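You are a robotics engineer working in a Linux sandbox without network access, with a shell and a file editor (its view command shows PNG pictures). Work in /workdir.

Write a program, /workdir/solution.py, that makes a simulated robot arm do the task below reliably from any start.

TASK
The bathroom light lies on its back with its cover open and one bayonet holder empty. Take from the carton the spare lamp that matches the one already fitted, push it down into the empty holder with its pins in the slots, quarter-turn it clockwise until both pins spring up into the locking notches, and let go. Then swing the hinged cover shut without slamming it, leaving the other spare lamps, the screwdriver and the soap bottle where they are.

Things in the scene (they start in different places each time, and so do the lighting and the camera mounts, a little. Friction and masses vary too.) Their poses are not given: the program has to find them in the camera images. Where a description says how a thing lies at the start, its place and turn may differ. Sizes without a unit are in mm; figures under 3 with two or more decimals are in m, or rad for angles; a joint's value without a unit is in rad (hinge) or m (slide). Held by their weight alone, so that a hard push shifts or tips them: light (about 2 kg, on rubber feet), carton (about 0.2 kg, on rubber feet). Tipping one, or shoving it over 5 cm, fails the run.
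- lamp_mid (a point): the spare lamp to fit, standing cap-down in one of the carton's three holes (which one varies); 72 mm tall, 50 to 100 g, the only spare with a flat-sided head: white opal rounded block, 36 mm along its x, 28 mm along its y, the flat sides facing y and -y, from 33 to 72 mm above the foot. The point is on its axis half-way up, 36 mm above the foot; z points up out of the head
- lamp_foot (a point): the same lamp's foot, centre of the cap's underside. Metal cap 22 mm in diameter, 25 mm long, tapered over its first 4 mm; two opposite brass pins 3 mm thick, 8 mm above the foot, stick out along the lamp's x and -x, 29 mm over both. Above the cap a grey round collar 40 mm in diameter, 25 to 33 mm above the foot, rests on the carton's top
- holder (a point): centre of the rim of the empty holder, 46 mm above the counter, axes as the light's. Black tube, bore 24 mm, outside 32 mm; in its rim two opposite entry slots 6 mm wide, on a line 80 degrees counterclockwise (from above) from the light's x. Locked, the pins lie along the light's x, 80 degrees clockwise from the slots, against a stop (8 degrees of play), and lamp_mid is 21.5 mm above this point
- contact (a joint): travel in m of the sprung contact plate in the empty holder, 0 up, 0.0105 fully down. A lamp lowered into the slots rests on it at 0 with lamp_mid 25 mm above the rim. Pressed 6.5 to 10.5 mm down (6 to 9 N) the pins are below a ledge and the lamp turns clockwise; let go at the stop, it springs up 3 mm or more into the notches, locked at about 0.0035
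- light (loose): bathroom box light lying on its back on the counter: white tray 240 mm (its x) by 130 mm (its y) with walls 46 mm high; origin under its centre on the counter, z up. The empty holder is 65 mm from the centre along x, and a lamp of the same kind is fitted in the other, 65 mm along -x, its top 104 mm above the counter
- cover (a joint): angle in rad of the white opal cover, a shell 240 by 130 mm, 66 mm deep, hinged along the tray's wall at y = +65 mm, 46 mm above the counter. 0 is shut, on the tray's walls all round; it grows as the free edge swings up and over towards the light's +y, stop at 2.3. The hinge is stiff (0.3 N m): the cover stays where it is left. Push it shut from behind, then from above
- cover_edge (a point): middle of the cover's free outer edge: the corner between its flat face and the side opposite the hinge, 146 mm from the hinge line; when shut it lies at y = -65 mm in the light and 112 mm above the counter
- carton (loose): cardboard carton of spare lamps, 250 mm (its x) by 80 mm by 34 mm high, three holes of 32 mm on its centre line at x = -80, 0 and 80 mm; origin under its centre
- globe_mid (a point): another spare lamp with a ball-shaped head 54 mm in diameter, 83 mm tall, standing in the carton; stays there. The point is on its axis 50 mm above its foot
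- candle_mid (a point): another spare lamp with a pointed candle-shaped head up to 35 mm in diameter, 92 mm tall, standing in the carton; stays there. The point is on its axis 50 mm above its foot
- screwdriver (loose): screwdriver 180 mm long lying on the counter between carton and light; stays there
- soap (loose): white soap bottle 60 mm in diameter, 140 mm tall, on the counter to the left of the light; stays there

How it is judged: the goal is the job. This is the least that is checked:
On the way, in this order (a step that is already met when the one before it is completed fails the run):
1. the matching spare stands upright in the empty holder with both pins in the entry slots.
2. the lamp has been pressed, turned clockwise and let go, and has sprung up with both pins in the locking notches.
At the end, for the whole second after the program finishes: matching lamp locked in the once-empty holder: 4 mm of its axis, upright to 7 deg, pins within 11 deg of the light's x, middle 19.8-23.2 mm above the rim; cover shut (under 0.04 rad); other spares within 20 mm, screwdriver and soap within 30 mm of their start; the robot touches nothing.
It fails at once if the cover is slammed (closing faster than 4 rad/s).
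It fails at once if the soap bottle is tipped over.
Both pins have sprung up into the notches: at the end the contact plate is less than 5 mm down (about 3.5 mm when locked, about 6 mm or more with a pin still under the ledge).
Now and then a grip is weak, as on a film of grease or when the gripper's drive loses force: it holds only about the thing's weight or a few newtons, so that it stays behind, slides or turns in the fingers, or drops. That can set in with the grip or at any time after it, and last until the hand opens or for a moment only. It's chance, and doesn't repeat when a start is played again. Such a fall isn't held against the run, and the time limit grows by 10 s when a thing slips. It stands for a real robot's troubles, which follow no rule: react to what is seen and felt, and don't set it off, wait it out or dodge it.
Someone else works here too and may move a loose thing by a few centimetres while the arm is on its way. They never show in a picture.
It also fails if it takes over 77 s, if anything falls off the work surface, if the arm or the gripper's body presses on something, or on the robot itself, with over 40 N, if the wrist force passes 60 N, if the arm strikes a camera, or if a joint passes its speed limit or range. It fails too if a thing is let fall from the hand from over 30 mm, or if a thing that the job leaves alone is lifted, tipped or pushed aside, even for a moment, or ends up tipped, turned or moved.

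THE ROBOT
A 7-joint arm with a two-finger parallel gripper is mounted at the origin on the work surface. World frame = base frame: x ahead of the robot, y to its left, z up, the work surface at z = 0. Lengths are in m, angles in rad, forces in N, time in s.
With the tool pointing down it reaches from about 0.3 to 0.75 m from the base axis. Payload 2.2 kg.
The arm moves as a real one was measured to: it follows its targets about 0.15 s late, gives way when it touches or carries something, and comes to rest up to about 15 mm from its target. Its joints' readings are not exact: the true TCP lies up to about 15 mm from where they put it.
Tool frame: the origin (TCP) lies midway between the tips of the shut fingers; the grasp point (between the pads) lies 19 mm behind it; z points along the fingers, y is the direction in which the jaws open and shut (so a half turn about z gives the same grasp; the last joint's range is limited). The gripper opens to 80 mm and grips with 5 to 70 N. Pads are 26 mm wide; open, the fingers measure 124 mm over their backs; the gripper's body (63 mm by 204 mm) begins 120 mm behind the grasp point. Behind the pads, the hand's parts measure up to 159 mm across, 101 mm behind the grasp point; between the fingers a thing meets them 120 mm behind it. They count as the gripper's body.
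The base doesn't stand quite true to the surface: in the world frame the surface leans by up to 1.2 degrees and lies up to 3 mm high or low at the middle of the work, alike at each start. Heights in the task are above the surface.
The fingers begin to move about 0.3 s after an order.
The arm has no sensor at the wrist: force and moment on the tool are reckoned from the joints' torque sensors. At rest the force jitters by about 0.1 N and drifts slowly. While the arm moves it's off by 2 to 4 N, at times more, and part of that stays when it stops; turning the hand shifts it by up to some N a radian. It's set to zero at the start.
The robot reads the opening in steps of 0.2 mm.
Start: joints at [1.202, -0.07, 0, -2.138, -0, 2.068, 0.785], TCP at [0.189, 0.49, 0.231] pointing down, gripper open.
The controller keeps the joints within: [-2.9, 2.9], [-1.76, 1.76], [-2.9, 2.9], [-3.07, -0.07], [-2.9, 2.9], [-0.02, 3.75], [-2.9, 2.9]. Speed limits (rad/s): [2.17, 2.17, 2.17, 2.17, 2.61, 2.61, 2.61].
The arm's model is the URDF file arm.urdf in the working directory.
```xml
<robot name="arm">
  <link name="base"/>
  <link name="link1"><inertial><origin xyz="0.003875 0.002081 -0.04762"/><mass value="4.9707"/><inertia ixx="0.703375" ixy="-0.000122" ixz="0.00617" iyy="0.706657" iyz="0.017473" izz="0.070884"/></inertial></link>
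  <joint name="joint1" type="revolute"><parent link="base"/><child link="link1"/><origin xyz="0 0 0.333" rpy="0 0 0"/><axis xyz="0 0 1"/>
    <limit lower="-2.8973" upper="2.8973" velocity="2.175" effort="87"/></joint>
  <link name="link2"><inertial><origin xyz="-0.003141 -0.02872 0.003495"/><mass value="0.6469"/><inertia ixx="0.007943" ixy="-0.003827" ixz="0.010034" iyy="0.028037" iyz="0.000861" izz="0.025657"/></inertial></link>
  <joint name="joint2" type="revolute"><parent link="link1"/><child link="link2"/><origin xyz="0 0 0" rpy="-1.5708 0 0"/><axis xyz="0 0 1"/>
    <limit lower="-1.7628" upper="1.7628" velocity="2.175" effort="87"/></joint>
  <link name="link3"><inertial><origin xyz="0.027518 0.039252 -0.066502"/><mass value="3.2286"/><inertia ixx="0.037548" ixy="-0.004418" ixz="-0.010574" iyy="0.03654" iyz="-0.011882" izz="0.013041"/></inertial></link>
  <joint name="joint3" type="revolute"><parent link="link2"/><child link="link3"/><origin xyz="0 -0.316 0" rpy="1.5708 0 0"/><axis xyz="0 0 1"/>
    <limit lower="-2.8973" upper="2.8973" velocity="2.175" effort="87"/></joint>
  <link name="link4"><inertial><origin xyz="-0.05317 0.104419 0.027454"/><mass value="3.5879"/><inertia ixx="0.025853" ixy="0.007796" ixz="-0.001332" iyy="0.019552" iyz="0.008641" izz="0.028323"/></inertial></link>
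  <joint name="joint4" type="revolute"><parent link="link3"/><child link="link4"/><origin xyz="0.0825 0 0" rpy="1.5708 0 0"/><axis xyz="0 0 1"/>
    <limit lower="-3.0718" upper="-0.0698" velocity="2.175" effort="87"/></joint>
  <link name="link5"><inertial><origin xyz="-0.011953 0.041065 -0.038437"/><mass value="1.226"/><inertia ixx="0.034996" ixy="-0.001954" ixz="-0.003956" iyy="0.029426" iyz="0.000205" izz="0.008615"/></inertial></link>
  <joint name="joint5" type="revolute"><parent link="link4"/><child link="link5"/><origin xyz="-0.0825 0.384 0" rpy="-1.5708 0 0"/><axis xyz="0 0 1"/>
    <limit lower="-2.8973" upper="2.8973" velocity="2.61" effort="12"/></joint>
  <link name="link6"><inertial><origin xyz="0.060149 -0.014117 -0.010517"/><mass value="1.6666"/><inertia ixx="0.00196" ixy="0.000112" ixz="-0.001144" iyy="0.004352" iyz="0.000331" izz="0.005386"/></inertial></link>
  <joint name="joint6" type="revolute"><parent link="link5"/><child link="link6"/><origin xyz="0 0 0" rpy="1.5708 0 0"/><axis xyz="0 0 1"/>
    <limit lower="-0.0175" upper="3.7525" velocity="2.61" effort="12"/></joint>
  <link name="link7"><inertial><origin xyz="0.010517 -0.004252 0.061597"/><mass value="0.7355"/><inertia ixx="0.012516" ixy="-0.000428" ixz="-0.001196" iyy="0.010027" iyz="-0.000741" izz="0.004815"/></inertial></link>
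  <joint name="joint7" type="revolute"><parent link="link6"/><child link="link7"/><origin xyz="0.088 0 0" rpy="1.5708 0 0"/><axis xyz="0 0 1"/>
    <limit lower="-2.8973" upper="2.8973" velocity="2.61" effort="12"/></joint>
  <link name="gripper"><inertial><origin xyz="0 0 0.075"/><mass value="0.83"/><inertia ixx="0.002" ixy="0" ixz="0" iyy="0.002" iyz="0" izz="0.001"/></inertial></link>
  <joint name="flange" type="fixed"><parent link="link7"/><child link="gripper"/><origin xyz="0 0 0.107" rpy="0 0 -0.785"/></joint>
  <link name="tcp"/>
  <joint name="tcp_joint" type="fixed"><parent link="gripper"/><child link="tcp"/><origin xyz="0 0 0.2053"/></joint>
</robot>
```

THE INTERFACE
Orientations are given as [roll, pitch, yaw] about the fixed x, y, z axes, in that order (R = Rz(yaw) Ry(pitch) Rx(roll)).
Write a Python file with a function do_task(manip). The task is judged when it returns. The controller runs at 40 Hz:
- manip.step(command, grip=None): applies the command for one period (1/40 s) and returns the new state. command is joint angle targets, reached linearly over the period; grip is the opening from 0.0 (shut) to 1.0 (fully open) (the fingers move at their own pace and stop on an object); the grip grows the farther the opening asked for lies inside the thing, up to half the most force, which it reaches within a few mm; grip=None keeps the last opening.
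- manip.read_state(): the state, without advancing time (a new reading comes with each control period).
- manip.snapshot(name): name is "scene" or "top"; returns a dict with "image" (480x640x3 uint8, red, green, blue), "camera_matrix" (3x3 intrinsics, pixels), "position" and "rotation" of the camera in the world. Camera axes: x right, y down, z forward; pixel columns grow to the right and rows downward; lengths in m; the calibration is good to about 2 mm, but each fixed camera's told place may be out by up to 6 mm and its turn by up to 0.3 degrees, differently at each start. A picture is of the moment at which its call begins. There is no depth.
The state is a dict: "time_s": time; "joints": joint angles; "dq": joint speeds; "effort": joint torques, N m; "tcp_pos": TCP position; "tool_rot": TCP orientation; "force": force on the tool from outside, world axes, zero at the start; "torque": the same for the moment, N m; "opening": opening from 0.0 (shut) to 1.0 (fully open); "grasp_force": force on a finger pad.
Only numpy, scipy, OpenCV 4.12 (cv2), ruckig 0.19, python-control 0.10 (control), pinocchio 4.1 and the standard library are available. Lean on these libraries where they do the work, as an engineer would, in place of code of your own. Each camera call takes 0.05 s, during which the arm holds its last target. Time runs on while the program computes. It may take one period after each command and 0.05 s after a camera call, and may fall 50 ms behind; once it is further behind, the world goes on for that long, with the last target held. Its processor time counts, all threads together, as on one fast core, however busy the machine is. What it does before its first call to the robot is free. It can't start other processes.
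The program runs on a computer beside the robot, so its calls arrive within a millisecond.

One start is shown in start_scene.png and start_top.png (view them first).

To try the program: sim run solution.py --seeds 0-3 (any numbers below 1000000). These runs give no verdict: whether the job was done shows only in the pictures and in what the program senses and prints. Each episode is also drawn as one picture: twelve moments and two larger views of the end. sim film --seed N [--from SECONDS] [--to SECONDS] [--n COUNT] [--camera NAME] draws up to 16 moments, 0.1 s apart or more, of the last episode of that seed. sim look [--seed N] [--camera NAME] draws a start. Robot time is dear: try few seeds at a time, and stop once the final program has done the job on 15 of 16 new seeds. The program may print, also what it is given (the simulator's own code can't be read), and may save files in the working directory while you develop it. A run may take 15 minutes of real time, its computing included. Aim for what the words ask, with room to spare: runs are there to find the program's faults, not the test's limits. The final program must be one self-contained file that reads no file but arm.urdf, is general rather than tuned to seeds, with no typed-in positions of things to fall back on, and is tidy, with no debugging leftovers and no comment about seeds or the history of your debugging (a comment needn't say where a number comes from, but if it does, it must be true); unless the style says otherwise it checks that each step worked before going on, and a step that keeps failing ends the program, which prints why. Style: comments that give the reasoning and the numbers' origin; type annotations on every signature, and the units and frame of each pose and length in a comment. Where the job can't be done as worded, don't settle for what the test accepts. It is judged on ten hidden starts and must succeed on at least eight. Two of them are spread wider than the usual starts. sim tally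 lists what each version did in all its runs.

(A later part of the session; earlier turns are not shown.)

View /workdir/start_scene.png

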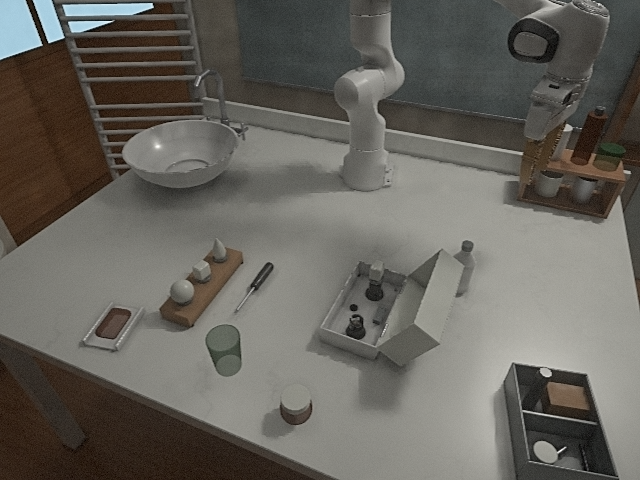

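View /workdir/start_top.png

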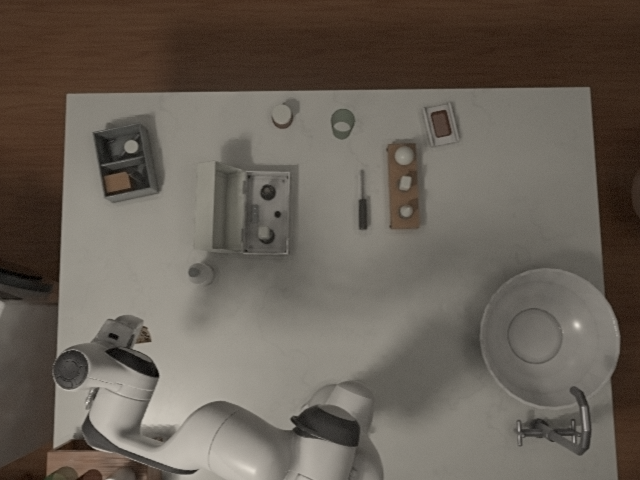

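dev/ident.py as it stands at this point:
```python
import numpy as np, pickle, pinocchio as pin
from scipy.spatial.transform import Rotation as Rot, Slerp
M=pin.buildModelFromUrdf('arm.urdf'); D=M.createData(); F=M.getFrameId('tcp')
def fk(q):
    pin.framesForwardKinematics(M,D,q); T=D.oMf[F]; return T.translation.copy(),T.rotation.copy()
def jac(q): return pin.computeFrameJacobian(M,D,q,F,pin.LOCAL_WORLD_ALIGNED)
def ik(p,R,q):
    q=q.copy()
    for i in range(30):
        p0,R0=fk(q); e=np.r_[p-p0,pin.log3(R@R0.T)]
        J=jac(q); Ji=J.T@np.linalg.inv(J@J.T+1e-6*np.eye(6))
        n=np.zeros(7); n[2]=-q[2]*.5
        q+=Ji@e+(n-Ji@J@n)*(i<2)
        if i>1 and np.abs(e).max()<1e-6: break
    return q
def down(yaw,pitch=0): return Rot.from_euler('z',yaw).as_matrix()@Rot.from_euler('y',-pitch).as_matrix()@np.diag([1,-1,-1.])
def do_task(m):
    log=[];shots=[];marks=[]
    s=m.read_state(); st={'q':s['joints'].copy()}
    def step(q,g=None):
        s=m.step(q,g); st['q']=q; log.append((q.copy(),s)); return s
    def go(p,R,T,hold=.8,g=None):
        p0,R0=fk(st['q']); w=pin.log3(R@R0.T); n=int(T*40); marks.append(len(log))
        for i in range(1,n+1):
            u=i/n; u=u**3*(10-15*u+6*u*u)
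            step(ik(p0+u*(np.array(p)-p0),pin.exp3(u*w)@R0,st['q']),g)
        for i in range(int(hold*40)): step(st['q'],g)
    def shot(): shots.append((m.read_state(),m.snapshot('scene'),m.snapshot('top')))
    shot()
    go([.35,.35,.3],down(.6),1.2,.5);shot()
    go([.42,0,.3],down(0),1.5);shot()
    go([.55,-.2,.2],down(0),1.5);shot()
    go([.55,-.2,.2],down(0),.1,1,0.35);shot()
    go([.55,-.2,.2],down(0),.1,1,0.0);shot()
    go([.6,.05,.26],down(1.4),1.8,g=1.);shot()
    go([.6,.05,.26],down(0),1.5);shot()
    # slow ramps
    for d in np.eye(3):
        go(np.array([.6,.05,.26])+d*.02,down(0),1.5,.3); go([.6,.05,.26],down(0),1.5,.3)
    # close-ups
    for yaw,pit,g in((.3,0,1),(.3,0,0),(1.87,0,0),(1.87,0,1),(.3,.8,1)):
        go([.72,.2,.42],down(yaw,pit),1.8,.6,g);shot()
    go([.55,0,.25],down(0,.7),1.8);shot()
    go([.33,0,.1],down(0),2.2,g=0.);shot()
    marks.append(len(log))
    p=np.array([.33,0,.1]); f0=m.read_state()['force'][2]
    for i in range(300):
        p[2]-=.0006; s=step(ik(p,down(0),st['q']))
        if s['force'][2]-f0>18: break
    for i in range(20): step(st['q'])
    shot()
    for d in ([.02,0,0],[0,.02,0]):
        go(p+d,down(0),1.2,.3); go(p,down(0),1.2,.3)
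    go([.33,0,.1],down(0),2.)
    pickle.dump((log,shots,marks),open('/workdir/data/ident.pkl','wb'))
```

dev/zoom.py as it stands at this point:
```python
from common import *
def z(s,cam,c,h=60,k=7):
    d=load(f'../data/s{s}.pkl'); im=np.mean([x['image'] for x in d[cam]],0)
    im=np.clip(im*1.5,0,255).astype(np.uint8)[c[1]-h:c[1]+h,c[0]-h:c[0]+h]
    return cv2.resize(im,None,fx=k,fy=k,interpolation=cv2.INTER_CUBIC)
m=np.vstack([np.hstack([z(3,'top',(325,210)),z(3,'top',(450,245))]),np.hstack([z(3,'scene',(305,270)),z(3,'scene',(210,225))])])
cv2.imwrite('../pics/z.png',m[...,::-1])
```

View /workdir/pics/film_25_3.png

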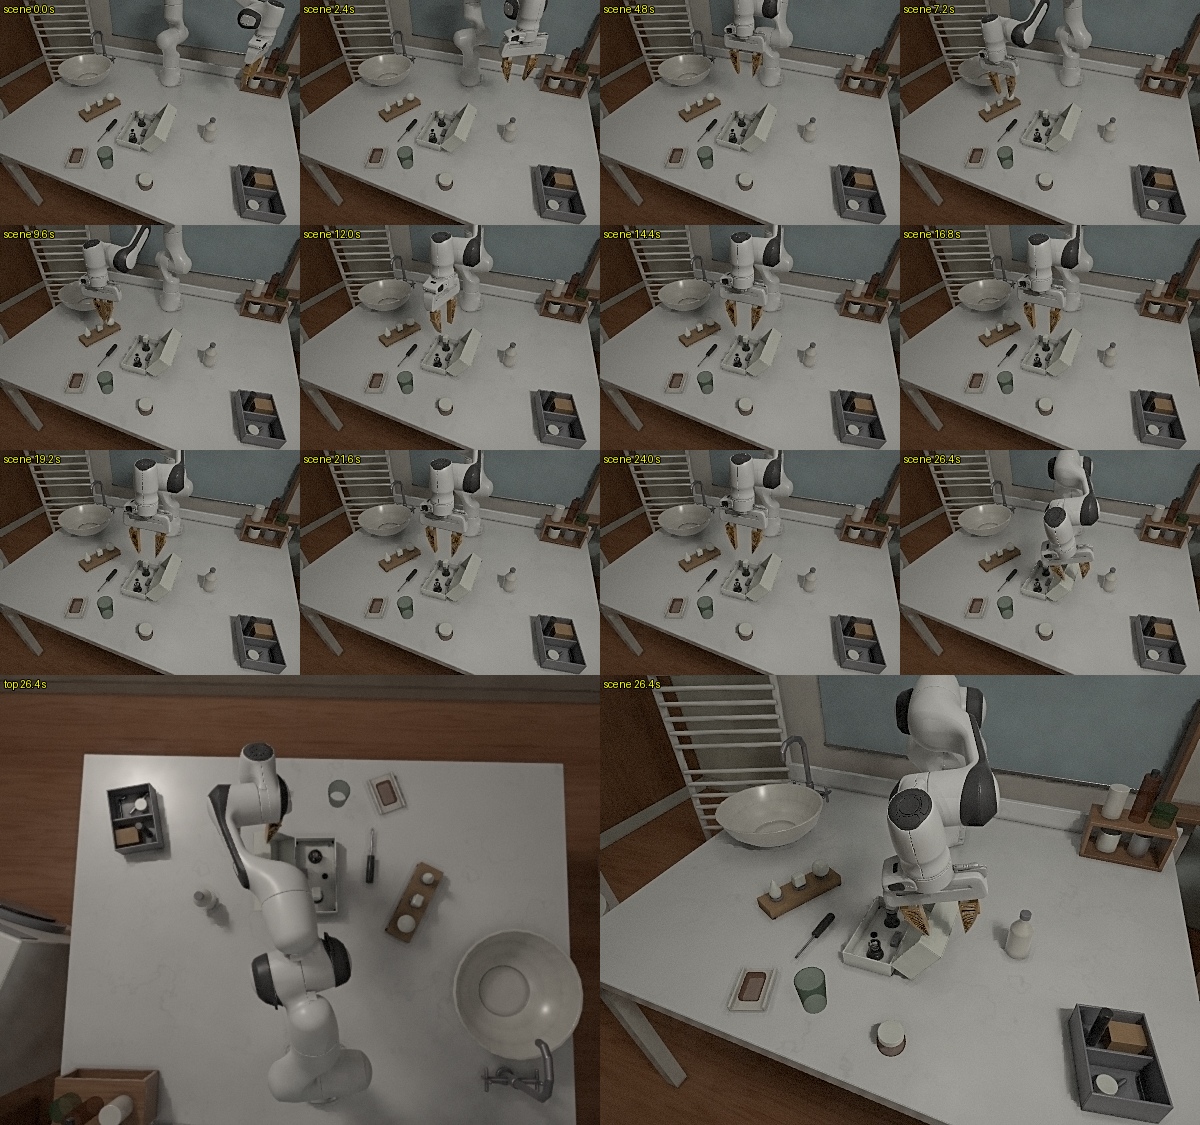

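```bash
cd /workdir; python3 - <<'E'
s=open('dev/ident.py').read()
s=s.replace("go([.72,.2,.42],down(yaw,pit),1.8,.6,g);shot()","go([.62,.17,.34] if pit==0 else [.75,.2,.42],down(yaw,pit),1.8,.6,g);shot()")
s=s.replace("def do_task(m):\n    log=[];shots=[];marks=[]","def do_task(m):\n    try: run(m)\n    finally: pickle.dump((log,shots,marks),open('/workdir/data/ident.pkl','wb'))\nlog=[];shots=[];marks=[]\ndef run(m):")
s=s.replace("    pickle.dump((log,shots,marks),open('/workdir/data/ident.pkl','wb'))\n","")
s=s.replace("(.3,.8,1))","(.3,.8,1),(.3,1.3,1),(.3,1.3,0))").replace("go([.55,0,.25],down(0,.7),1.8)","go([.6,0,.3],down(0,.7),1.8,g=1.)")
open('dev/ident.py','w').write(s)
E
cat > dev/dry.py <<'E'
import sys; sys.path.insert(0,'dev'); import ident, numpy as np
class Fake:
    q=np.array([1.202,-.07,0,-2.138,0,2.068,.785]); n=0; mx=0
    def read_state(s): return {'joints':s.q,'force':np.array([0,0,30.*(ident.fk(s.q)[0][2]<0)])}
    def step(s,q,g=None): s.mx=max(s.mx,abs(q-s.q).max()*40); s.q=q; s.n+=1; return s.read_state()
    def snapshot(s,n):
        if n=='top': print(s.n/40,s.q.round(2),round(s.mx,2)); s.mx=0
ident.run(Fake())
E
python3 dev/dry.py
```

```text
0.0 [ 1.2  -0.07  0.   -2.14  0.    2.07  0.78] 0
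1.7 [ 0.79 -0.2  -0.   -2.11 -0.    1.9   0.97] 0.65
4.0 [ 0.   -0.44 -0.   -2.33 -0.    1.89  0.79] 1.02
6.3 [-0.35  0.13 -0.   -1.97  0.    2.1   0.44] 0.73
7.4 [-0.35  0.13 -0.   -1.97 -0.    2.1   0.44] 0.0
8.5 [-0.35  0.13 -0.   -1.97 -0.    2.1   0.44] 0.0
11.1 [ 0.08  0.14  0.   -1.8  -0.    1.94 -0.53] 1.0
13.4 [ 0.08  0.14 -0.   -1.8   0.    1.94  0.87] 1.75
26.6 [ 0.27  0.27  0.   -1.42 -0.    1.69  0.75] 0.4
29.0 [ 0.27  0.27  0.   -1.42 -0.    1.69  0.75] 0.0
31.4 [ 0.27  0.27  0.   -1.42 -0.    1.69 -0.82] 1.63
33.8 [ 0.27  0.27  0.   -1.42 -0.    1.69 -0.82] 0.0
36.2 [ 0.26  0.07 -0.   -1.89  0.08  2.75  0.68] 1.51
38.6 [ 0.28  0.08 -0.   -1.84  2.9   3.06 -2.12] 7.94
41.0 [ 0.28  0.08 -0.   -1.84  2.9   3.06 -2.12] 0.0
43.6 [-0.   -0.31  0.   -2.56  0.    2.95  0.78] 13.23
46.6 [-0.   -0.47  0.   -2.91 -0.    2.44  0.78] 0.49
51.275 [-0.   -0.1   0.   -2.94 -0.    2.85  0.79] 0.1
```

```bash
cd /workdir; sed -i 's/(.3,1.3,1),(.3,1.3,0))/(.3,.8,0))/' dev/ident.py; python3 dev/dry.py | tail -6; sim run dev/ident.py --seeds 3
cat > dev/an.py <<'E'
import sys; sys.path.insert(0,'dev'); from ident import *; import matplotlib.pyplot as plt, cv2
log,shots,marks=pickle.load(open('data/ident.pkl','rb'))
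t=np.array([s['time_s'] for _,s in log]); qc=np.array([q for q,_ in log]); g=lambda k:np.array([s[k] for _,s in log])
q=g('joints'); pc=np.array([fk(x)[0] for x in qc]); p=g('tcp_pos')
f,a=plt.subplots(6,1,figsize=(20,16),sharex=True)
a[0].plot(t,pc,'--');a[0].set_prop_cycle(None);a[0].plot(t,p)
a[1].plot(t,(pc-p)*1e3);a[1].set_ylim(-30,30)
a[2].plot(t,qc-q);a[2].set_ylim(-.05,.05);a[2].legend(range(1,8))
a[3].plot(t,g('force'));a[4].plot(t,g('torque'));a[5].plot(t,g('opening'));a[5].plot(t,g('grasp_force')/50)
for x in a:x.grid()
plt.tight_layout();plt.savefig('pics/p.png',dpi=90)
E
python3 dev/an.py
```

View /workdir/pics/p.png

```text
33.8 [ 0.27  0.27  0.   -1.42 -0.    1.69 -0.82] 0.0
36.2 [ 0.26  0.07 -0.   -1.89  0.08  2.75  0.68] 1.51
38.6 [ 0.26  0.07  0.   -1.89  0.08  2.75  0.68] 0.0
41.2 [ 0.   -0.31 -0.   -2.56 -0.    2.95  0.79] 0.71
44.2 [-0.   -0.47  0.   -2.91 -0.    2.44  0.78] 0.49
48.875 [-0.   -0.1   0.   -2.94 -0.    2.85  0.79] 0.1
seed 3: ran (61.23 s, 0.05 s of it while the program computed)
  peaks (forces smoothed over 0.04 s; joint_speed as a share of its limit): {'wrist_N': 32.44, 'joint_speed': 0.64}; upsets: ['light was moved 25 mm at 5.0 s']
seed 3 drawn, picture: /workdir/pics/film_26_3.png
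1 run
```

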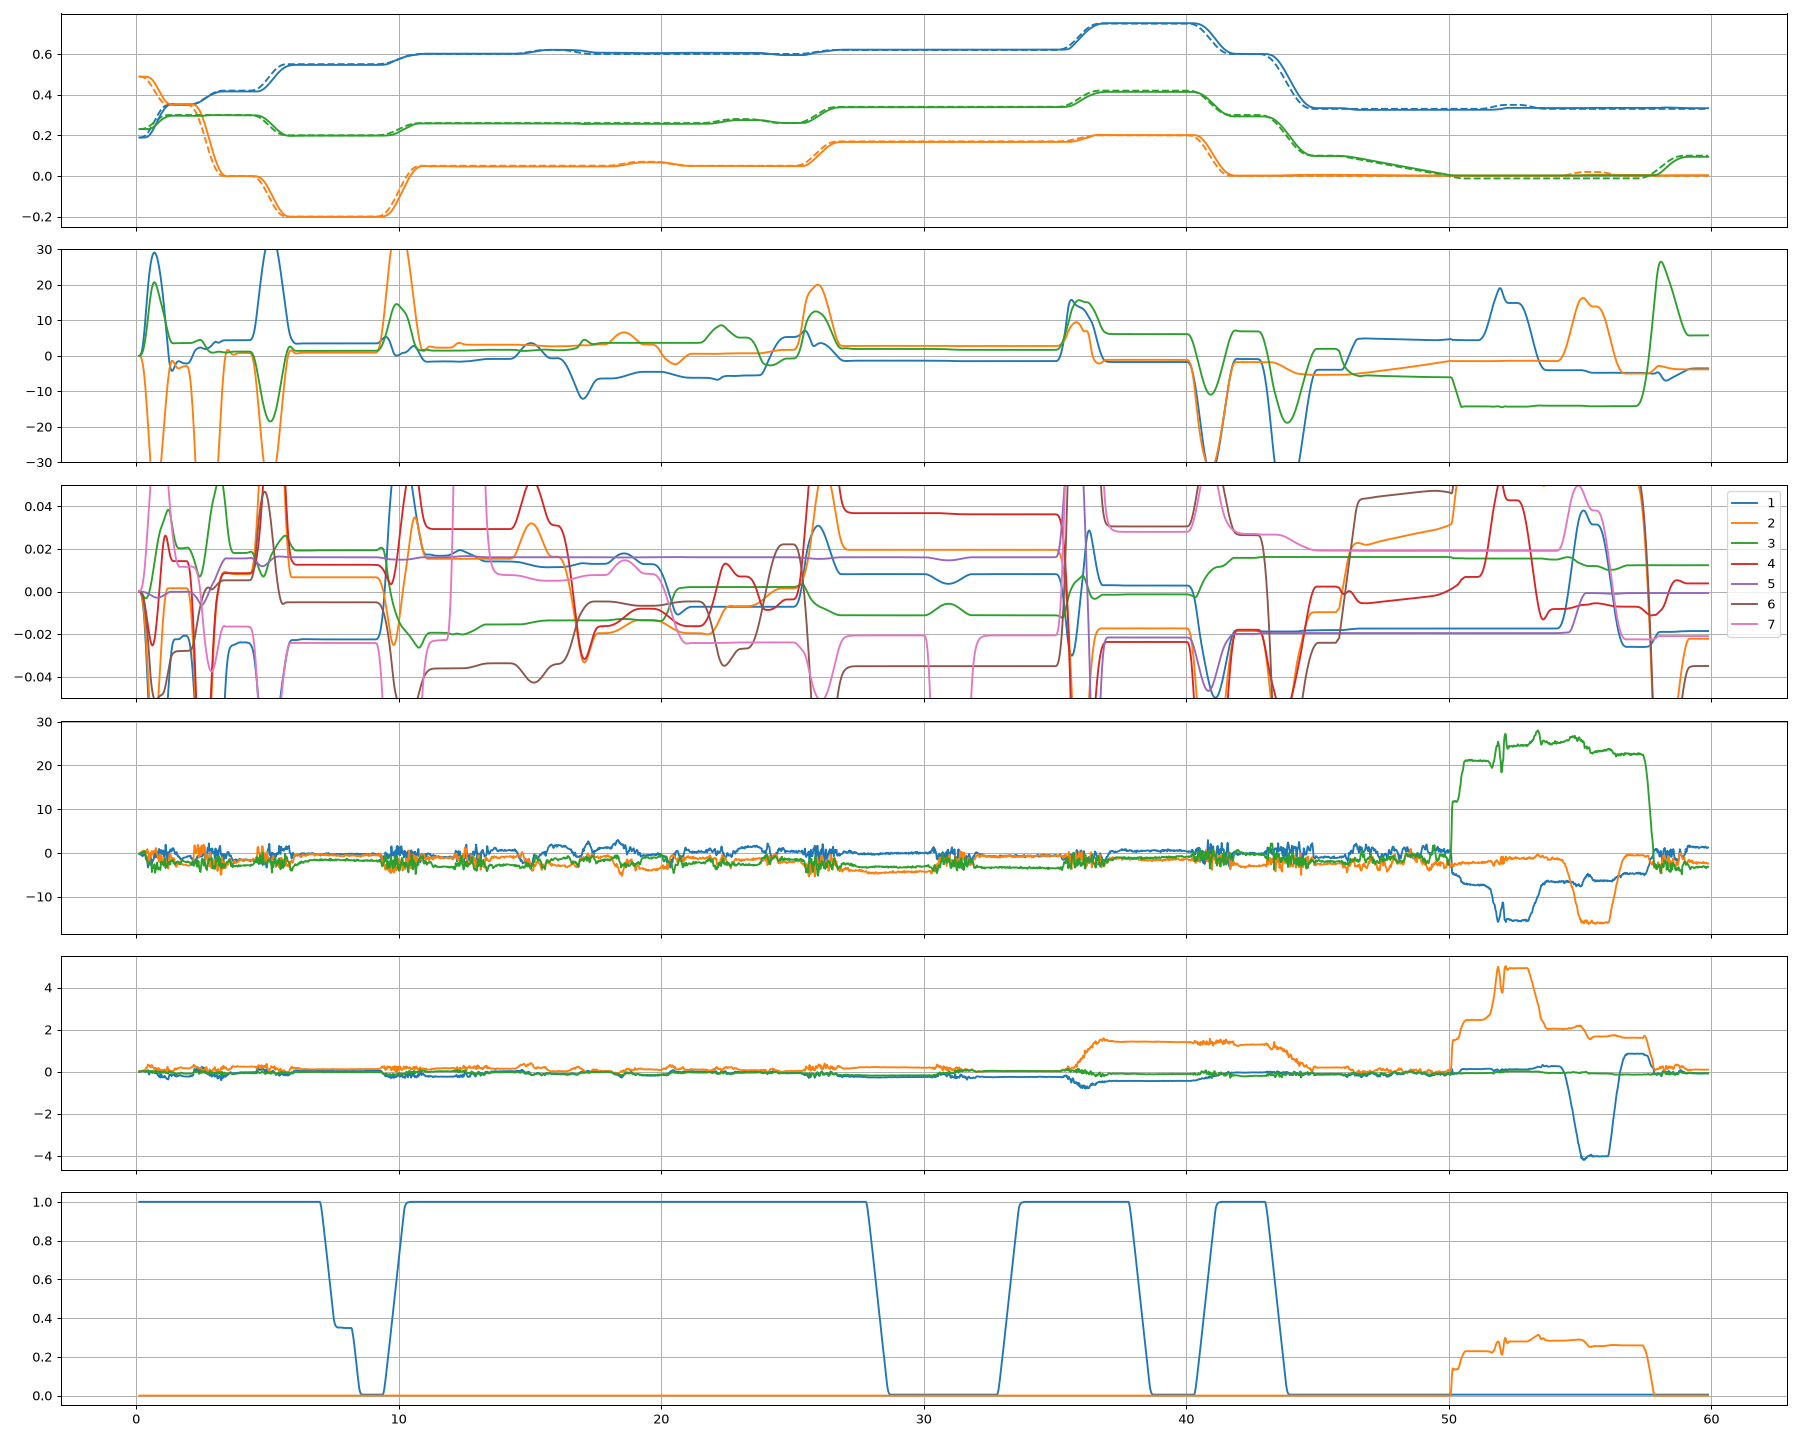

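```bash
cd /workdir; cat > dev/fit.py <<'E'
import sys; sys.path.insert(0,'dev'); from ident import *; import matplotlib.pyplot as plt, cv2
from scipy.optimize import least_squares
from scipy.signal import savgol_filter
log,shots,marks=pickle.load(open('data/ident.pkl','rb'))
t=np.array([s['time_s'] for _,s in log]); qc=np.array([q for q,_ in log]); g=lambda k:np.array([s[k] for _,s in log])
q=g('joints'); dq=savgol_filter(q,5,2,deriv=1,delta=.025,axis=0); ddq=savgol_filter(q,7,3,deriv=2,delta=.025,axis=0)
print('noise',np.std(np.diff(q[290:310],axis=0),0), np.std(g('dq')[290:310],0))
J=np.array([jac(x) for x in q]); tau=np.array([pin.rnea(M,D,a,b,c)-pin.rnea(M,D,a,0*b,0*c) for a,b,c in zip(q,dq,ddq)])
Fx=np.c_[g('force'),g('torque')*0]; Fx[t<50]=0
ok=(t<50)
def parts(x):
    Kq,Dq,fr,b=x[:7],x[7:14],x[14:21],x[21:28]; kx,kr,dx,dr,dl,arm=x[28:34]
    Jf=J.copy()
    # shift to a point x[34] behind the tcp
    r=-x[34]*np.array([fk_R[i][:,2] for i in range(len(q))]); Jf[:,:3]+=np.cross(J[:,3:].transpose(0,2,1),r[:,None]).transpose(0,2,1)
    qd=np.array([np.interp(t-dl,t,qc[:,j]) for j in range(7)]).T
    K=np.einsum('nai,a,naj->nij',Jf,np.r_[[kx]*3,[kr]*3],Jf)+np.diag(Kq); Dm=np.einsum('nai,a,naj->nij',Jf,np.r_[[dx]*3,[dr]*3],Jf)+np.diag(Dq)
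    u=np.einsum('nij,nj->ni',K,qd-q)-np.einsum('nij,nj->ni',Dm,dq)-tau-arm*ddq
    return u,fr,b
fk_R=[fk(x)[1] for x in q]
x0=np.r_[40,30,50,25,35,25,10,4,6,5,5,3,2,1,[.5]*7,[0]*7,400,15,37,2,.02,.1,.2]
def res(x):
    u,fr,b=parts(x); r=(u-fr*np.sign(dq)-b); m=(abs(dq)>.01)&ok[:,None]
    return np.r_[r[m],(x[:7]-x0[:7])*1]
r=least_squares(res,x0,loss='soft_l1',f_scale=.1,x_scale=np.maximum(abs(x0),.1)); x=r.x; np.set_printoptions(precision=3,suppress=True)
print(x[:28].reshape(4,7),x[28:],np.std(r.fun))
u,fr,b=parts(x); f,a=plt.subplots(7,2,figsize=(20,16),width_ratios=[3,1])
for j in range(7): a[j,0].plot(t[ok],u[ok,j]); a[j,0].plot(t[ok],np.clip(dq[ok,j]*20,-1,1)*fr[j]);a[j,0].grid(); a[j,1].plot(dq[ok,j],u[ok,j],'.',ms=2);a[j,1].set_xlim(-.3,.3)
plt.tight_layout();plt.savefig('pics/p.png',dpi=90)
ims=[]
def proj(c,p):
    x=(p-c['position'])@Rot.from_euler('xyz',c['rotation']).as_matrix(); x=x@c['camera_matrix'].T; return x[...,:2]/x[...,2:]
for i in (3,4,5,6,7,8,9,10,11,12,13,15):
    s,c,tp=shots[i]; u=proj(c,s['tcp_pos']); x0,y0=int(u[0]-60),int(u[1]-100)
    im=cv2.getRectSubPix(c['image'],(121,121),(x0+60,y0+60)); im=cv2.resize(np.clip(im*1.6,0,255).astype(np.uint8),None,fx=4,fy=4,interpolation=cv2.INTER_CUBIC)
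    cv2.circle(im,(int((u[0]-x0+.5)*4),int((u[1]-y0+.5)*4)),3,(255,0,0),-1); ims.append(im)
cv2.imwrite('pics/z.png',np.vstack([np.hstack(ims[i*4:i*4+4]) for i in range(3)])[...,::-1])
cv2.imwrite('pics/z2.png',np.vstack([np.hstack([shots[i][2]['image'] for i in r]) for r in ((2,3,6),(7,12,14))])[...,::-1])
print(shots[16][0]['tcp_pos'])
E
python3 dev/fit.py
```

View /workdir/pics/p.png

View /workdir/pics/z.png

View /workdir/pics/z2.png

```text
noise [6.28098599e-06 6.29715583e-06 7.48452062e-06 6.46665905e-06
 6.38886603e-06 6.07338827e-06 8.44234397e-06] [0.00109267 0.00100144 0.00152299 0.00130937 0.00124374 0.00093575
 0.00113374]
[[39.954 28.929 50.004 24.573 34.965 20.116  9.339]
 [ 6.302  6.253  5.15   5.474  3.926  1.956  1.229]
 [ 0.889  1.373  0.746  0.665  0.868  0.715  0.353]
 [-0.077 -0.977  0.033  0.68   0.124  0.106 -0.047]] [611.431  13.394  32.36    1.867   0.056   0.069   0.203] 0.14692694378380242
[0.326 0.002 0.002]
```

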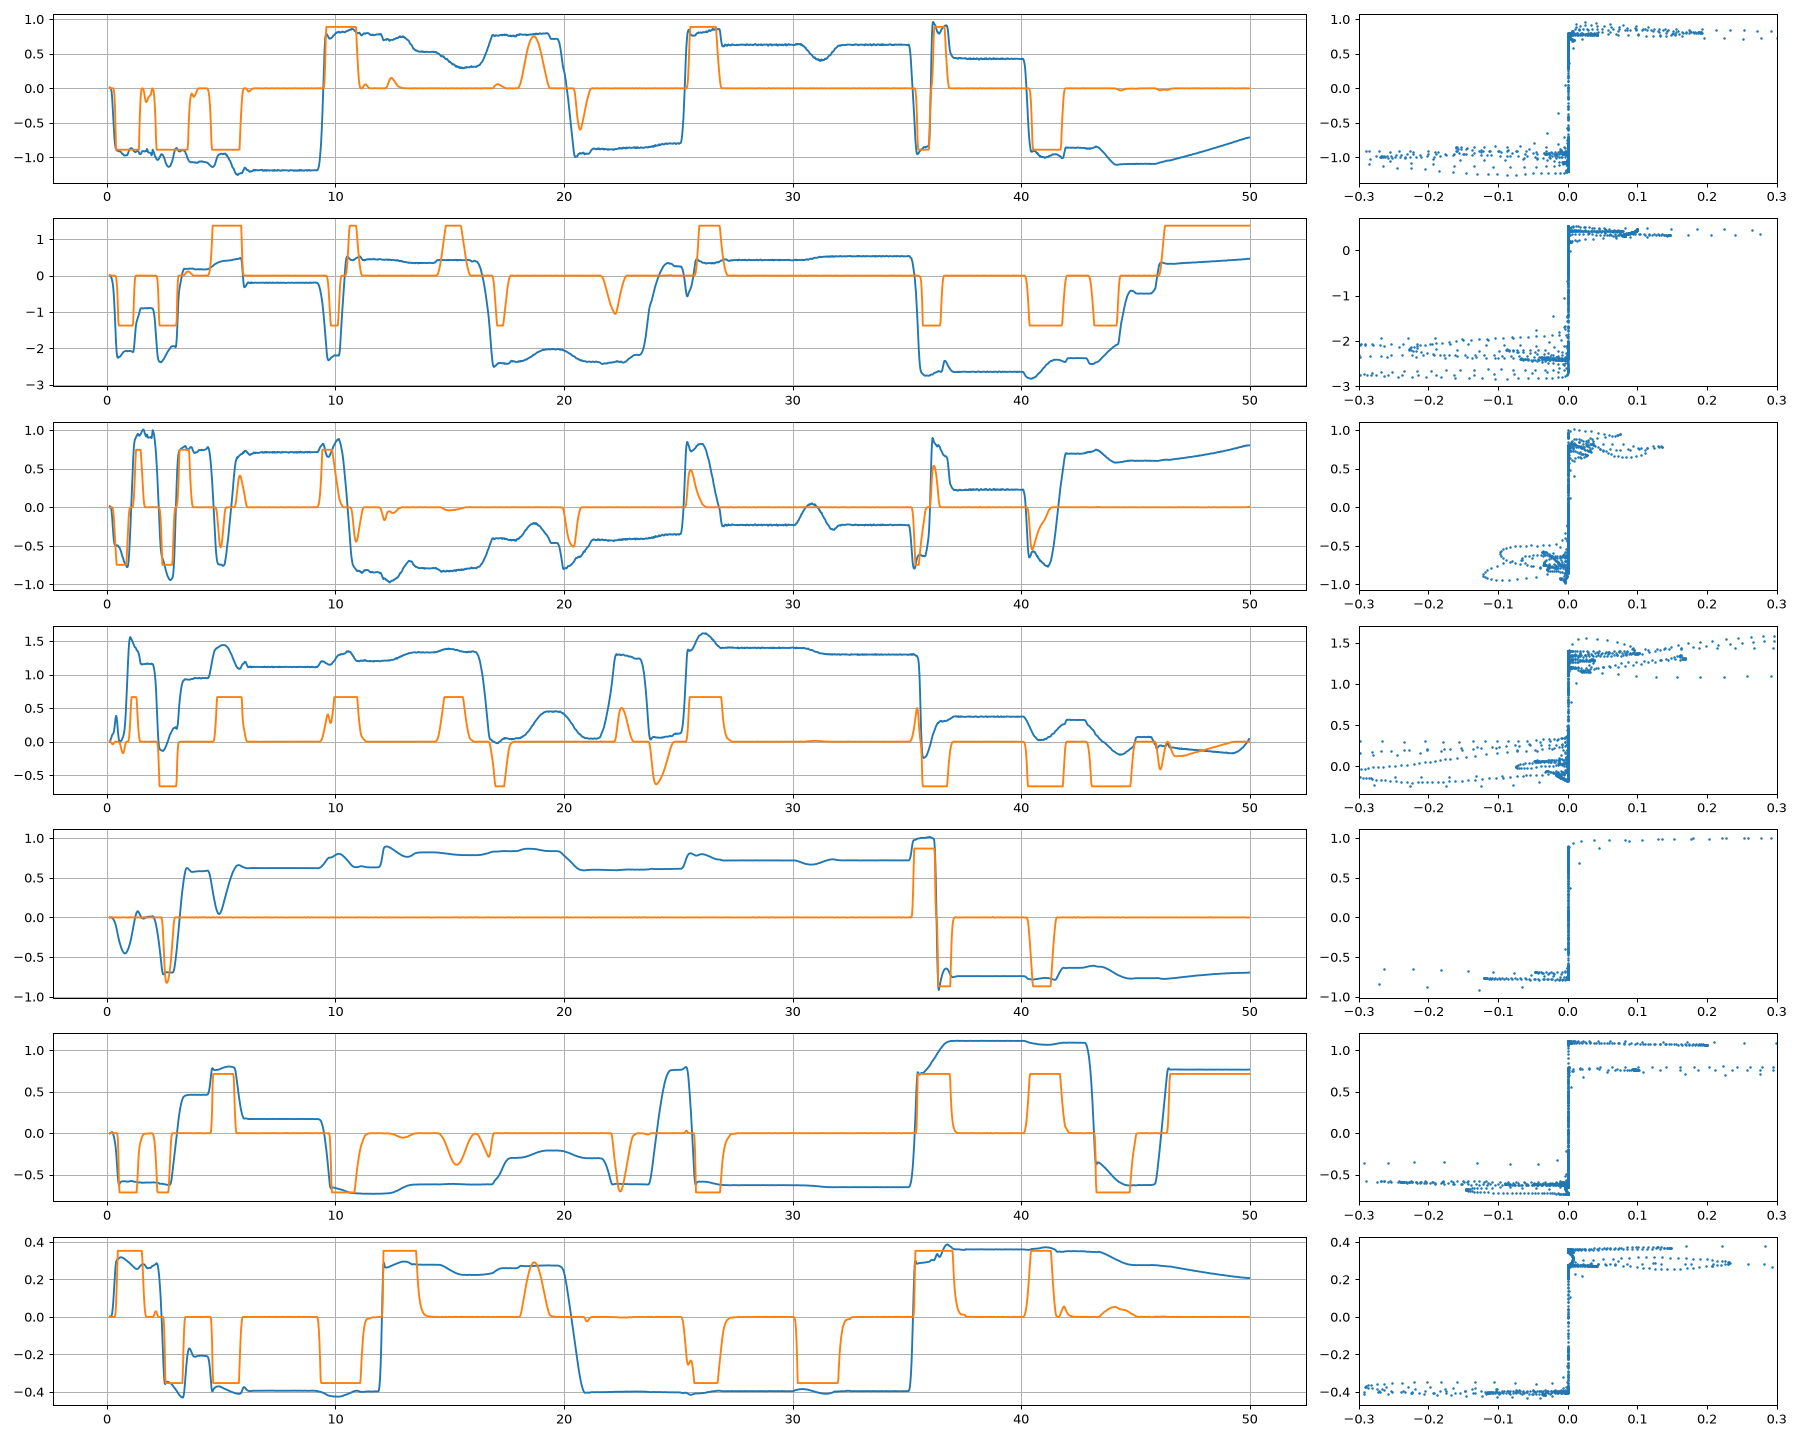

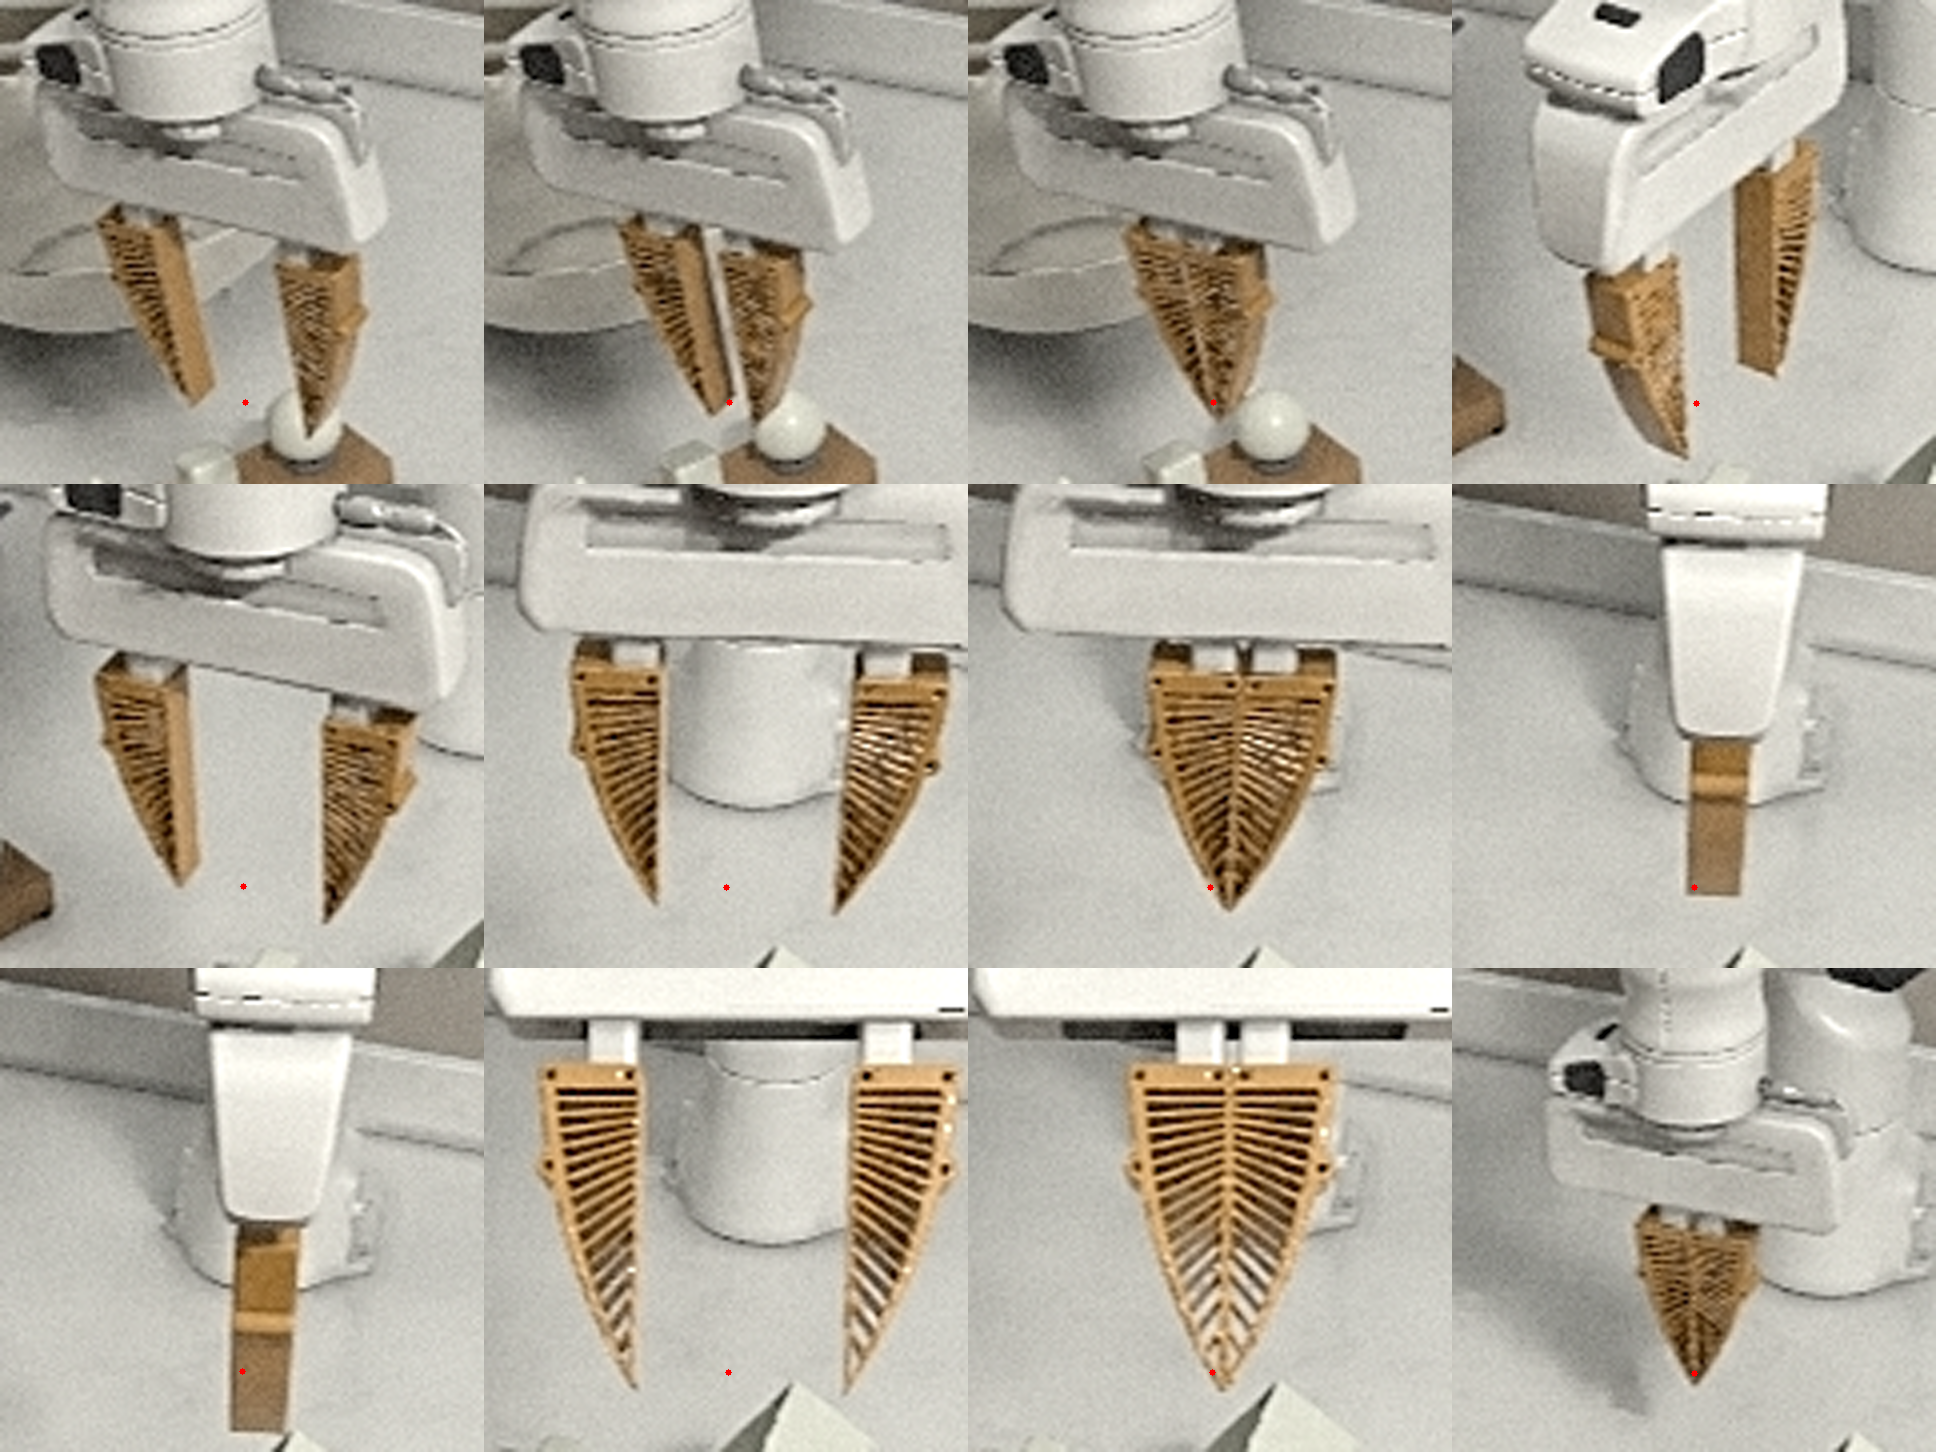

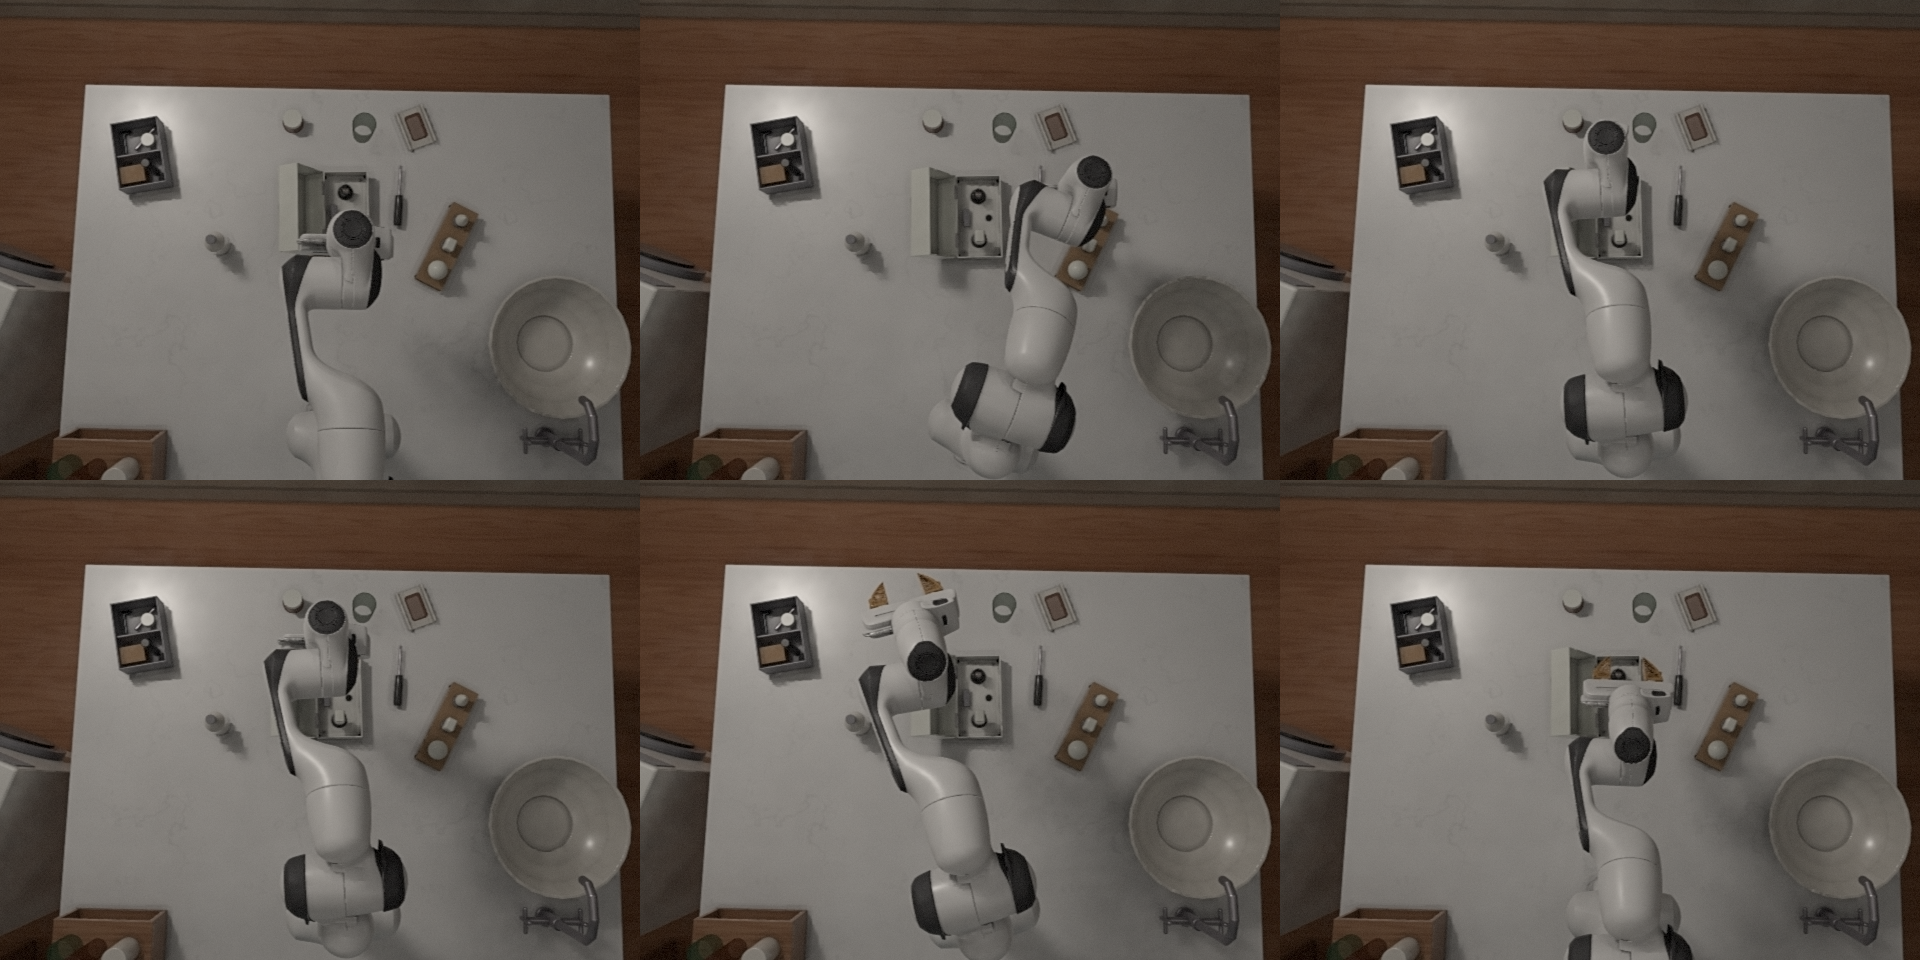

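```bash
cd /workdir; cat > dev/fit2.py <<'E'
exec(open('dev/fit.py').read().split("def parts")[0])
from scipy.signal import lfilter
Rs=np.array([fk(x)[1] for x in q]); tt=np.arange(0,t[-1],.0025); qcf=np.array([np.interp(tt,t,qc[:,j]) for j in range(7)]).T
def jp(r):
    Jf=J.copy(); rr=Rs@r; Jf[:,:3]+=np.cross(J[:,3:].transpose(0,2,1),rr[:,None]).transpose(0,2,1); return Jf
def parts(x):
    Kq,Dq,fr,b=x[:7],x[7:14],x[14:21],x[21:28]; kx,kr,dx,dr,dl,arm,off,lag,m,cx,cy,cz=x[28:40]
    Jf=jp(np.array([0,0,-off])); a=np.exp(-.0025/lag); f=lfilter([1-a],[1,-a],qcf-qcf[0],axis=0)+qcf[0]
    qd=np.array([np.interp(t-dl,tt,f[:,j]) for j in range(7)]).T
    K=np.einsum('nai,a,naj->nij',Jf,np.r_[[kx]*3,[kr]*3],Jf)+np.diag(Kq); Dm=np.einsum('nai,a,naj->nij',Jf,np.r_[[dx]*3,[dr]*3],Jf)+np.diag(Dq)
    u=np.einsum('nij,nj->ni',K,qd-q)-np.einsum('nij,nj->ni',Dm,dq)-tau-arm*ddq-jp(np.array([cx,cy,cz]))[:,2]*m*9.81
    return u,fr,b
x0=np.r_[40,30,50,25,35,25,10,4,6,5,5,3,2,1,[.5]*7,[0]*7,400,15,37,2,.02,.1,.2,.02,.2,0,0,-.2]
def res(x):
    u,fr,b=parts(x); r=(u-fr*np.sign(dq)-b); m=(abs(dq)>.01)&ok[:,None]
    r2=(u-b-np.einsum('nai,na->ni',J[:,:3],-Fx[:,:3]))
    return np.r_[r[m],(x[:7]-x0[:7])*1]
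r=least_squares(res,x0,loss='soft_l1',f_scale=.1,x_scale=np.maximum(abs(x0),.1)); x=r.x; np.set_printoptions(precision=3,suppress=True)
print(x[:28].reshape(4,7),x[28:],np.std(r.fun))
u,fr,b=parts(x)
for T in (51,52.8,55.9,57):
    i=np.searchsorted(t,T); print(u[i]-b, -J[i].T@np.r_[g('force')[i],g('torque')[i]*0], g('force')[i], g('torque')[i])
E
python3 dev/fit2.py
```

```text
noise [6.28098599e-06 6.29715583e-06 7.48452062e-06 6.46665905e-06
 6.38886603e-06 6.07338827e-06 8.44234397e-06] [0.00109267 0.00100144 0.00152299 0.00130937 0.00124374 0.00093575
 0.00113374]
[[39.969 27.06  49.428 24.993 34.979 22.609  9.973]
 [ 5.726  5.78   5.037  5.678  3.452  1.961  1.222]
 [ 0.91   1.342  0.75   0.677  0.938  0.801  0.374]
 [-0.081 -0.807  0.054  0.52   0.064  0.068 -0.064]] [658.851  15.149  29.681   1.942   0.037   0.065   0.201   0.031   0.041
  -0.052  -0.3     1.008] 0.1070810502839532
[-0.718  5.427  0.637 -2.136 -0.777  1.148  0.302] [ 0.728  4.392  0.634 -1.046  0.033  0.526  0.   ] [-7.372 -2.271 21.02 ] [ 0.12   2.451 -0.078]
[-0.703  5.046  0.645  2.033 -0.787  1.512  0.299] [ 0.361  3.132  0.323  3.103  0.018  2.692 -0.   ] [-15.324  -1.141  24.496] [0.102 4.921 0.016]
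[ 4.112  5.829  3.307 -4.46  -0.654  0.039  0.31 ] [ 5.335  5.514  4.798 -2.196  0.143  0.028 -0.   ] [ -6.485 -16.055  23.338] [-4.025  1.671 -0.087]
[-1.874  5.862 -0.311 -4.64  -0.108  0.005 -0.302] [ 0.128  6.007  0.109 -3.352  0.003 -0.562 -0.   ] [-4.619 -0.452 22.518] [ 0.85   1.61  -0.141]
```

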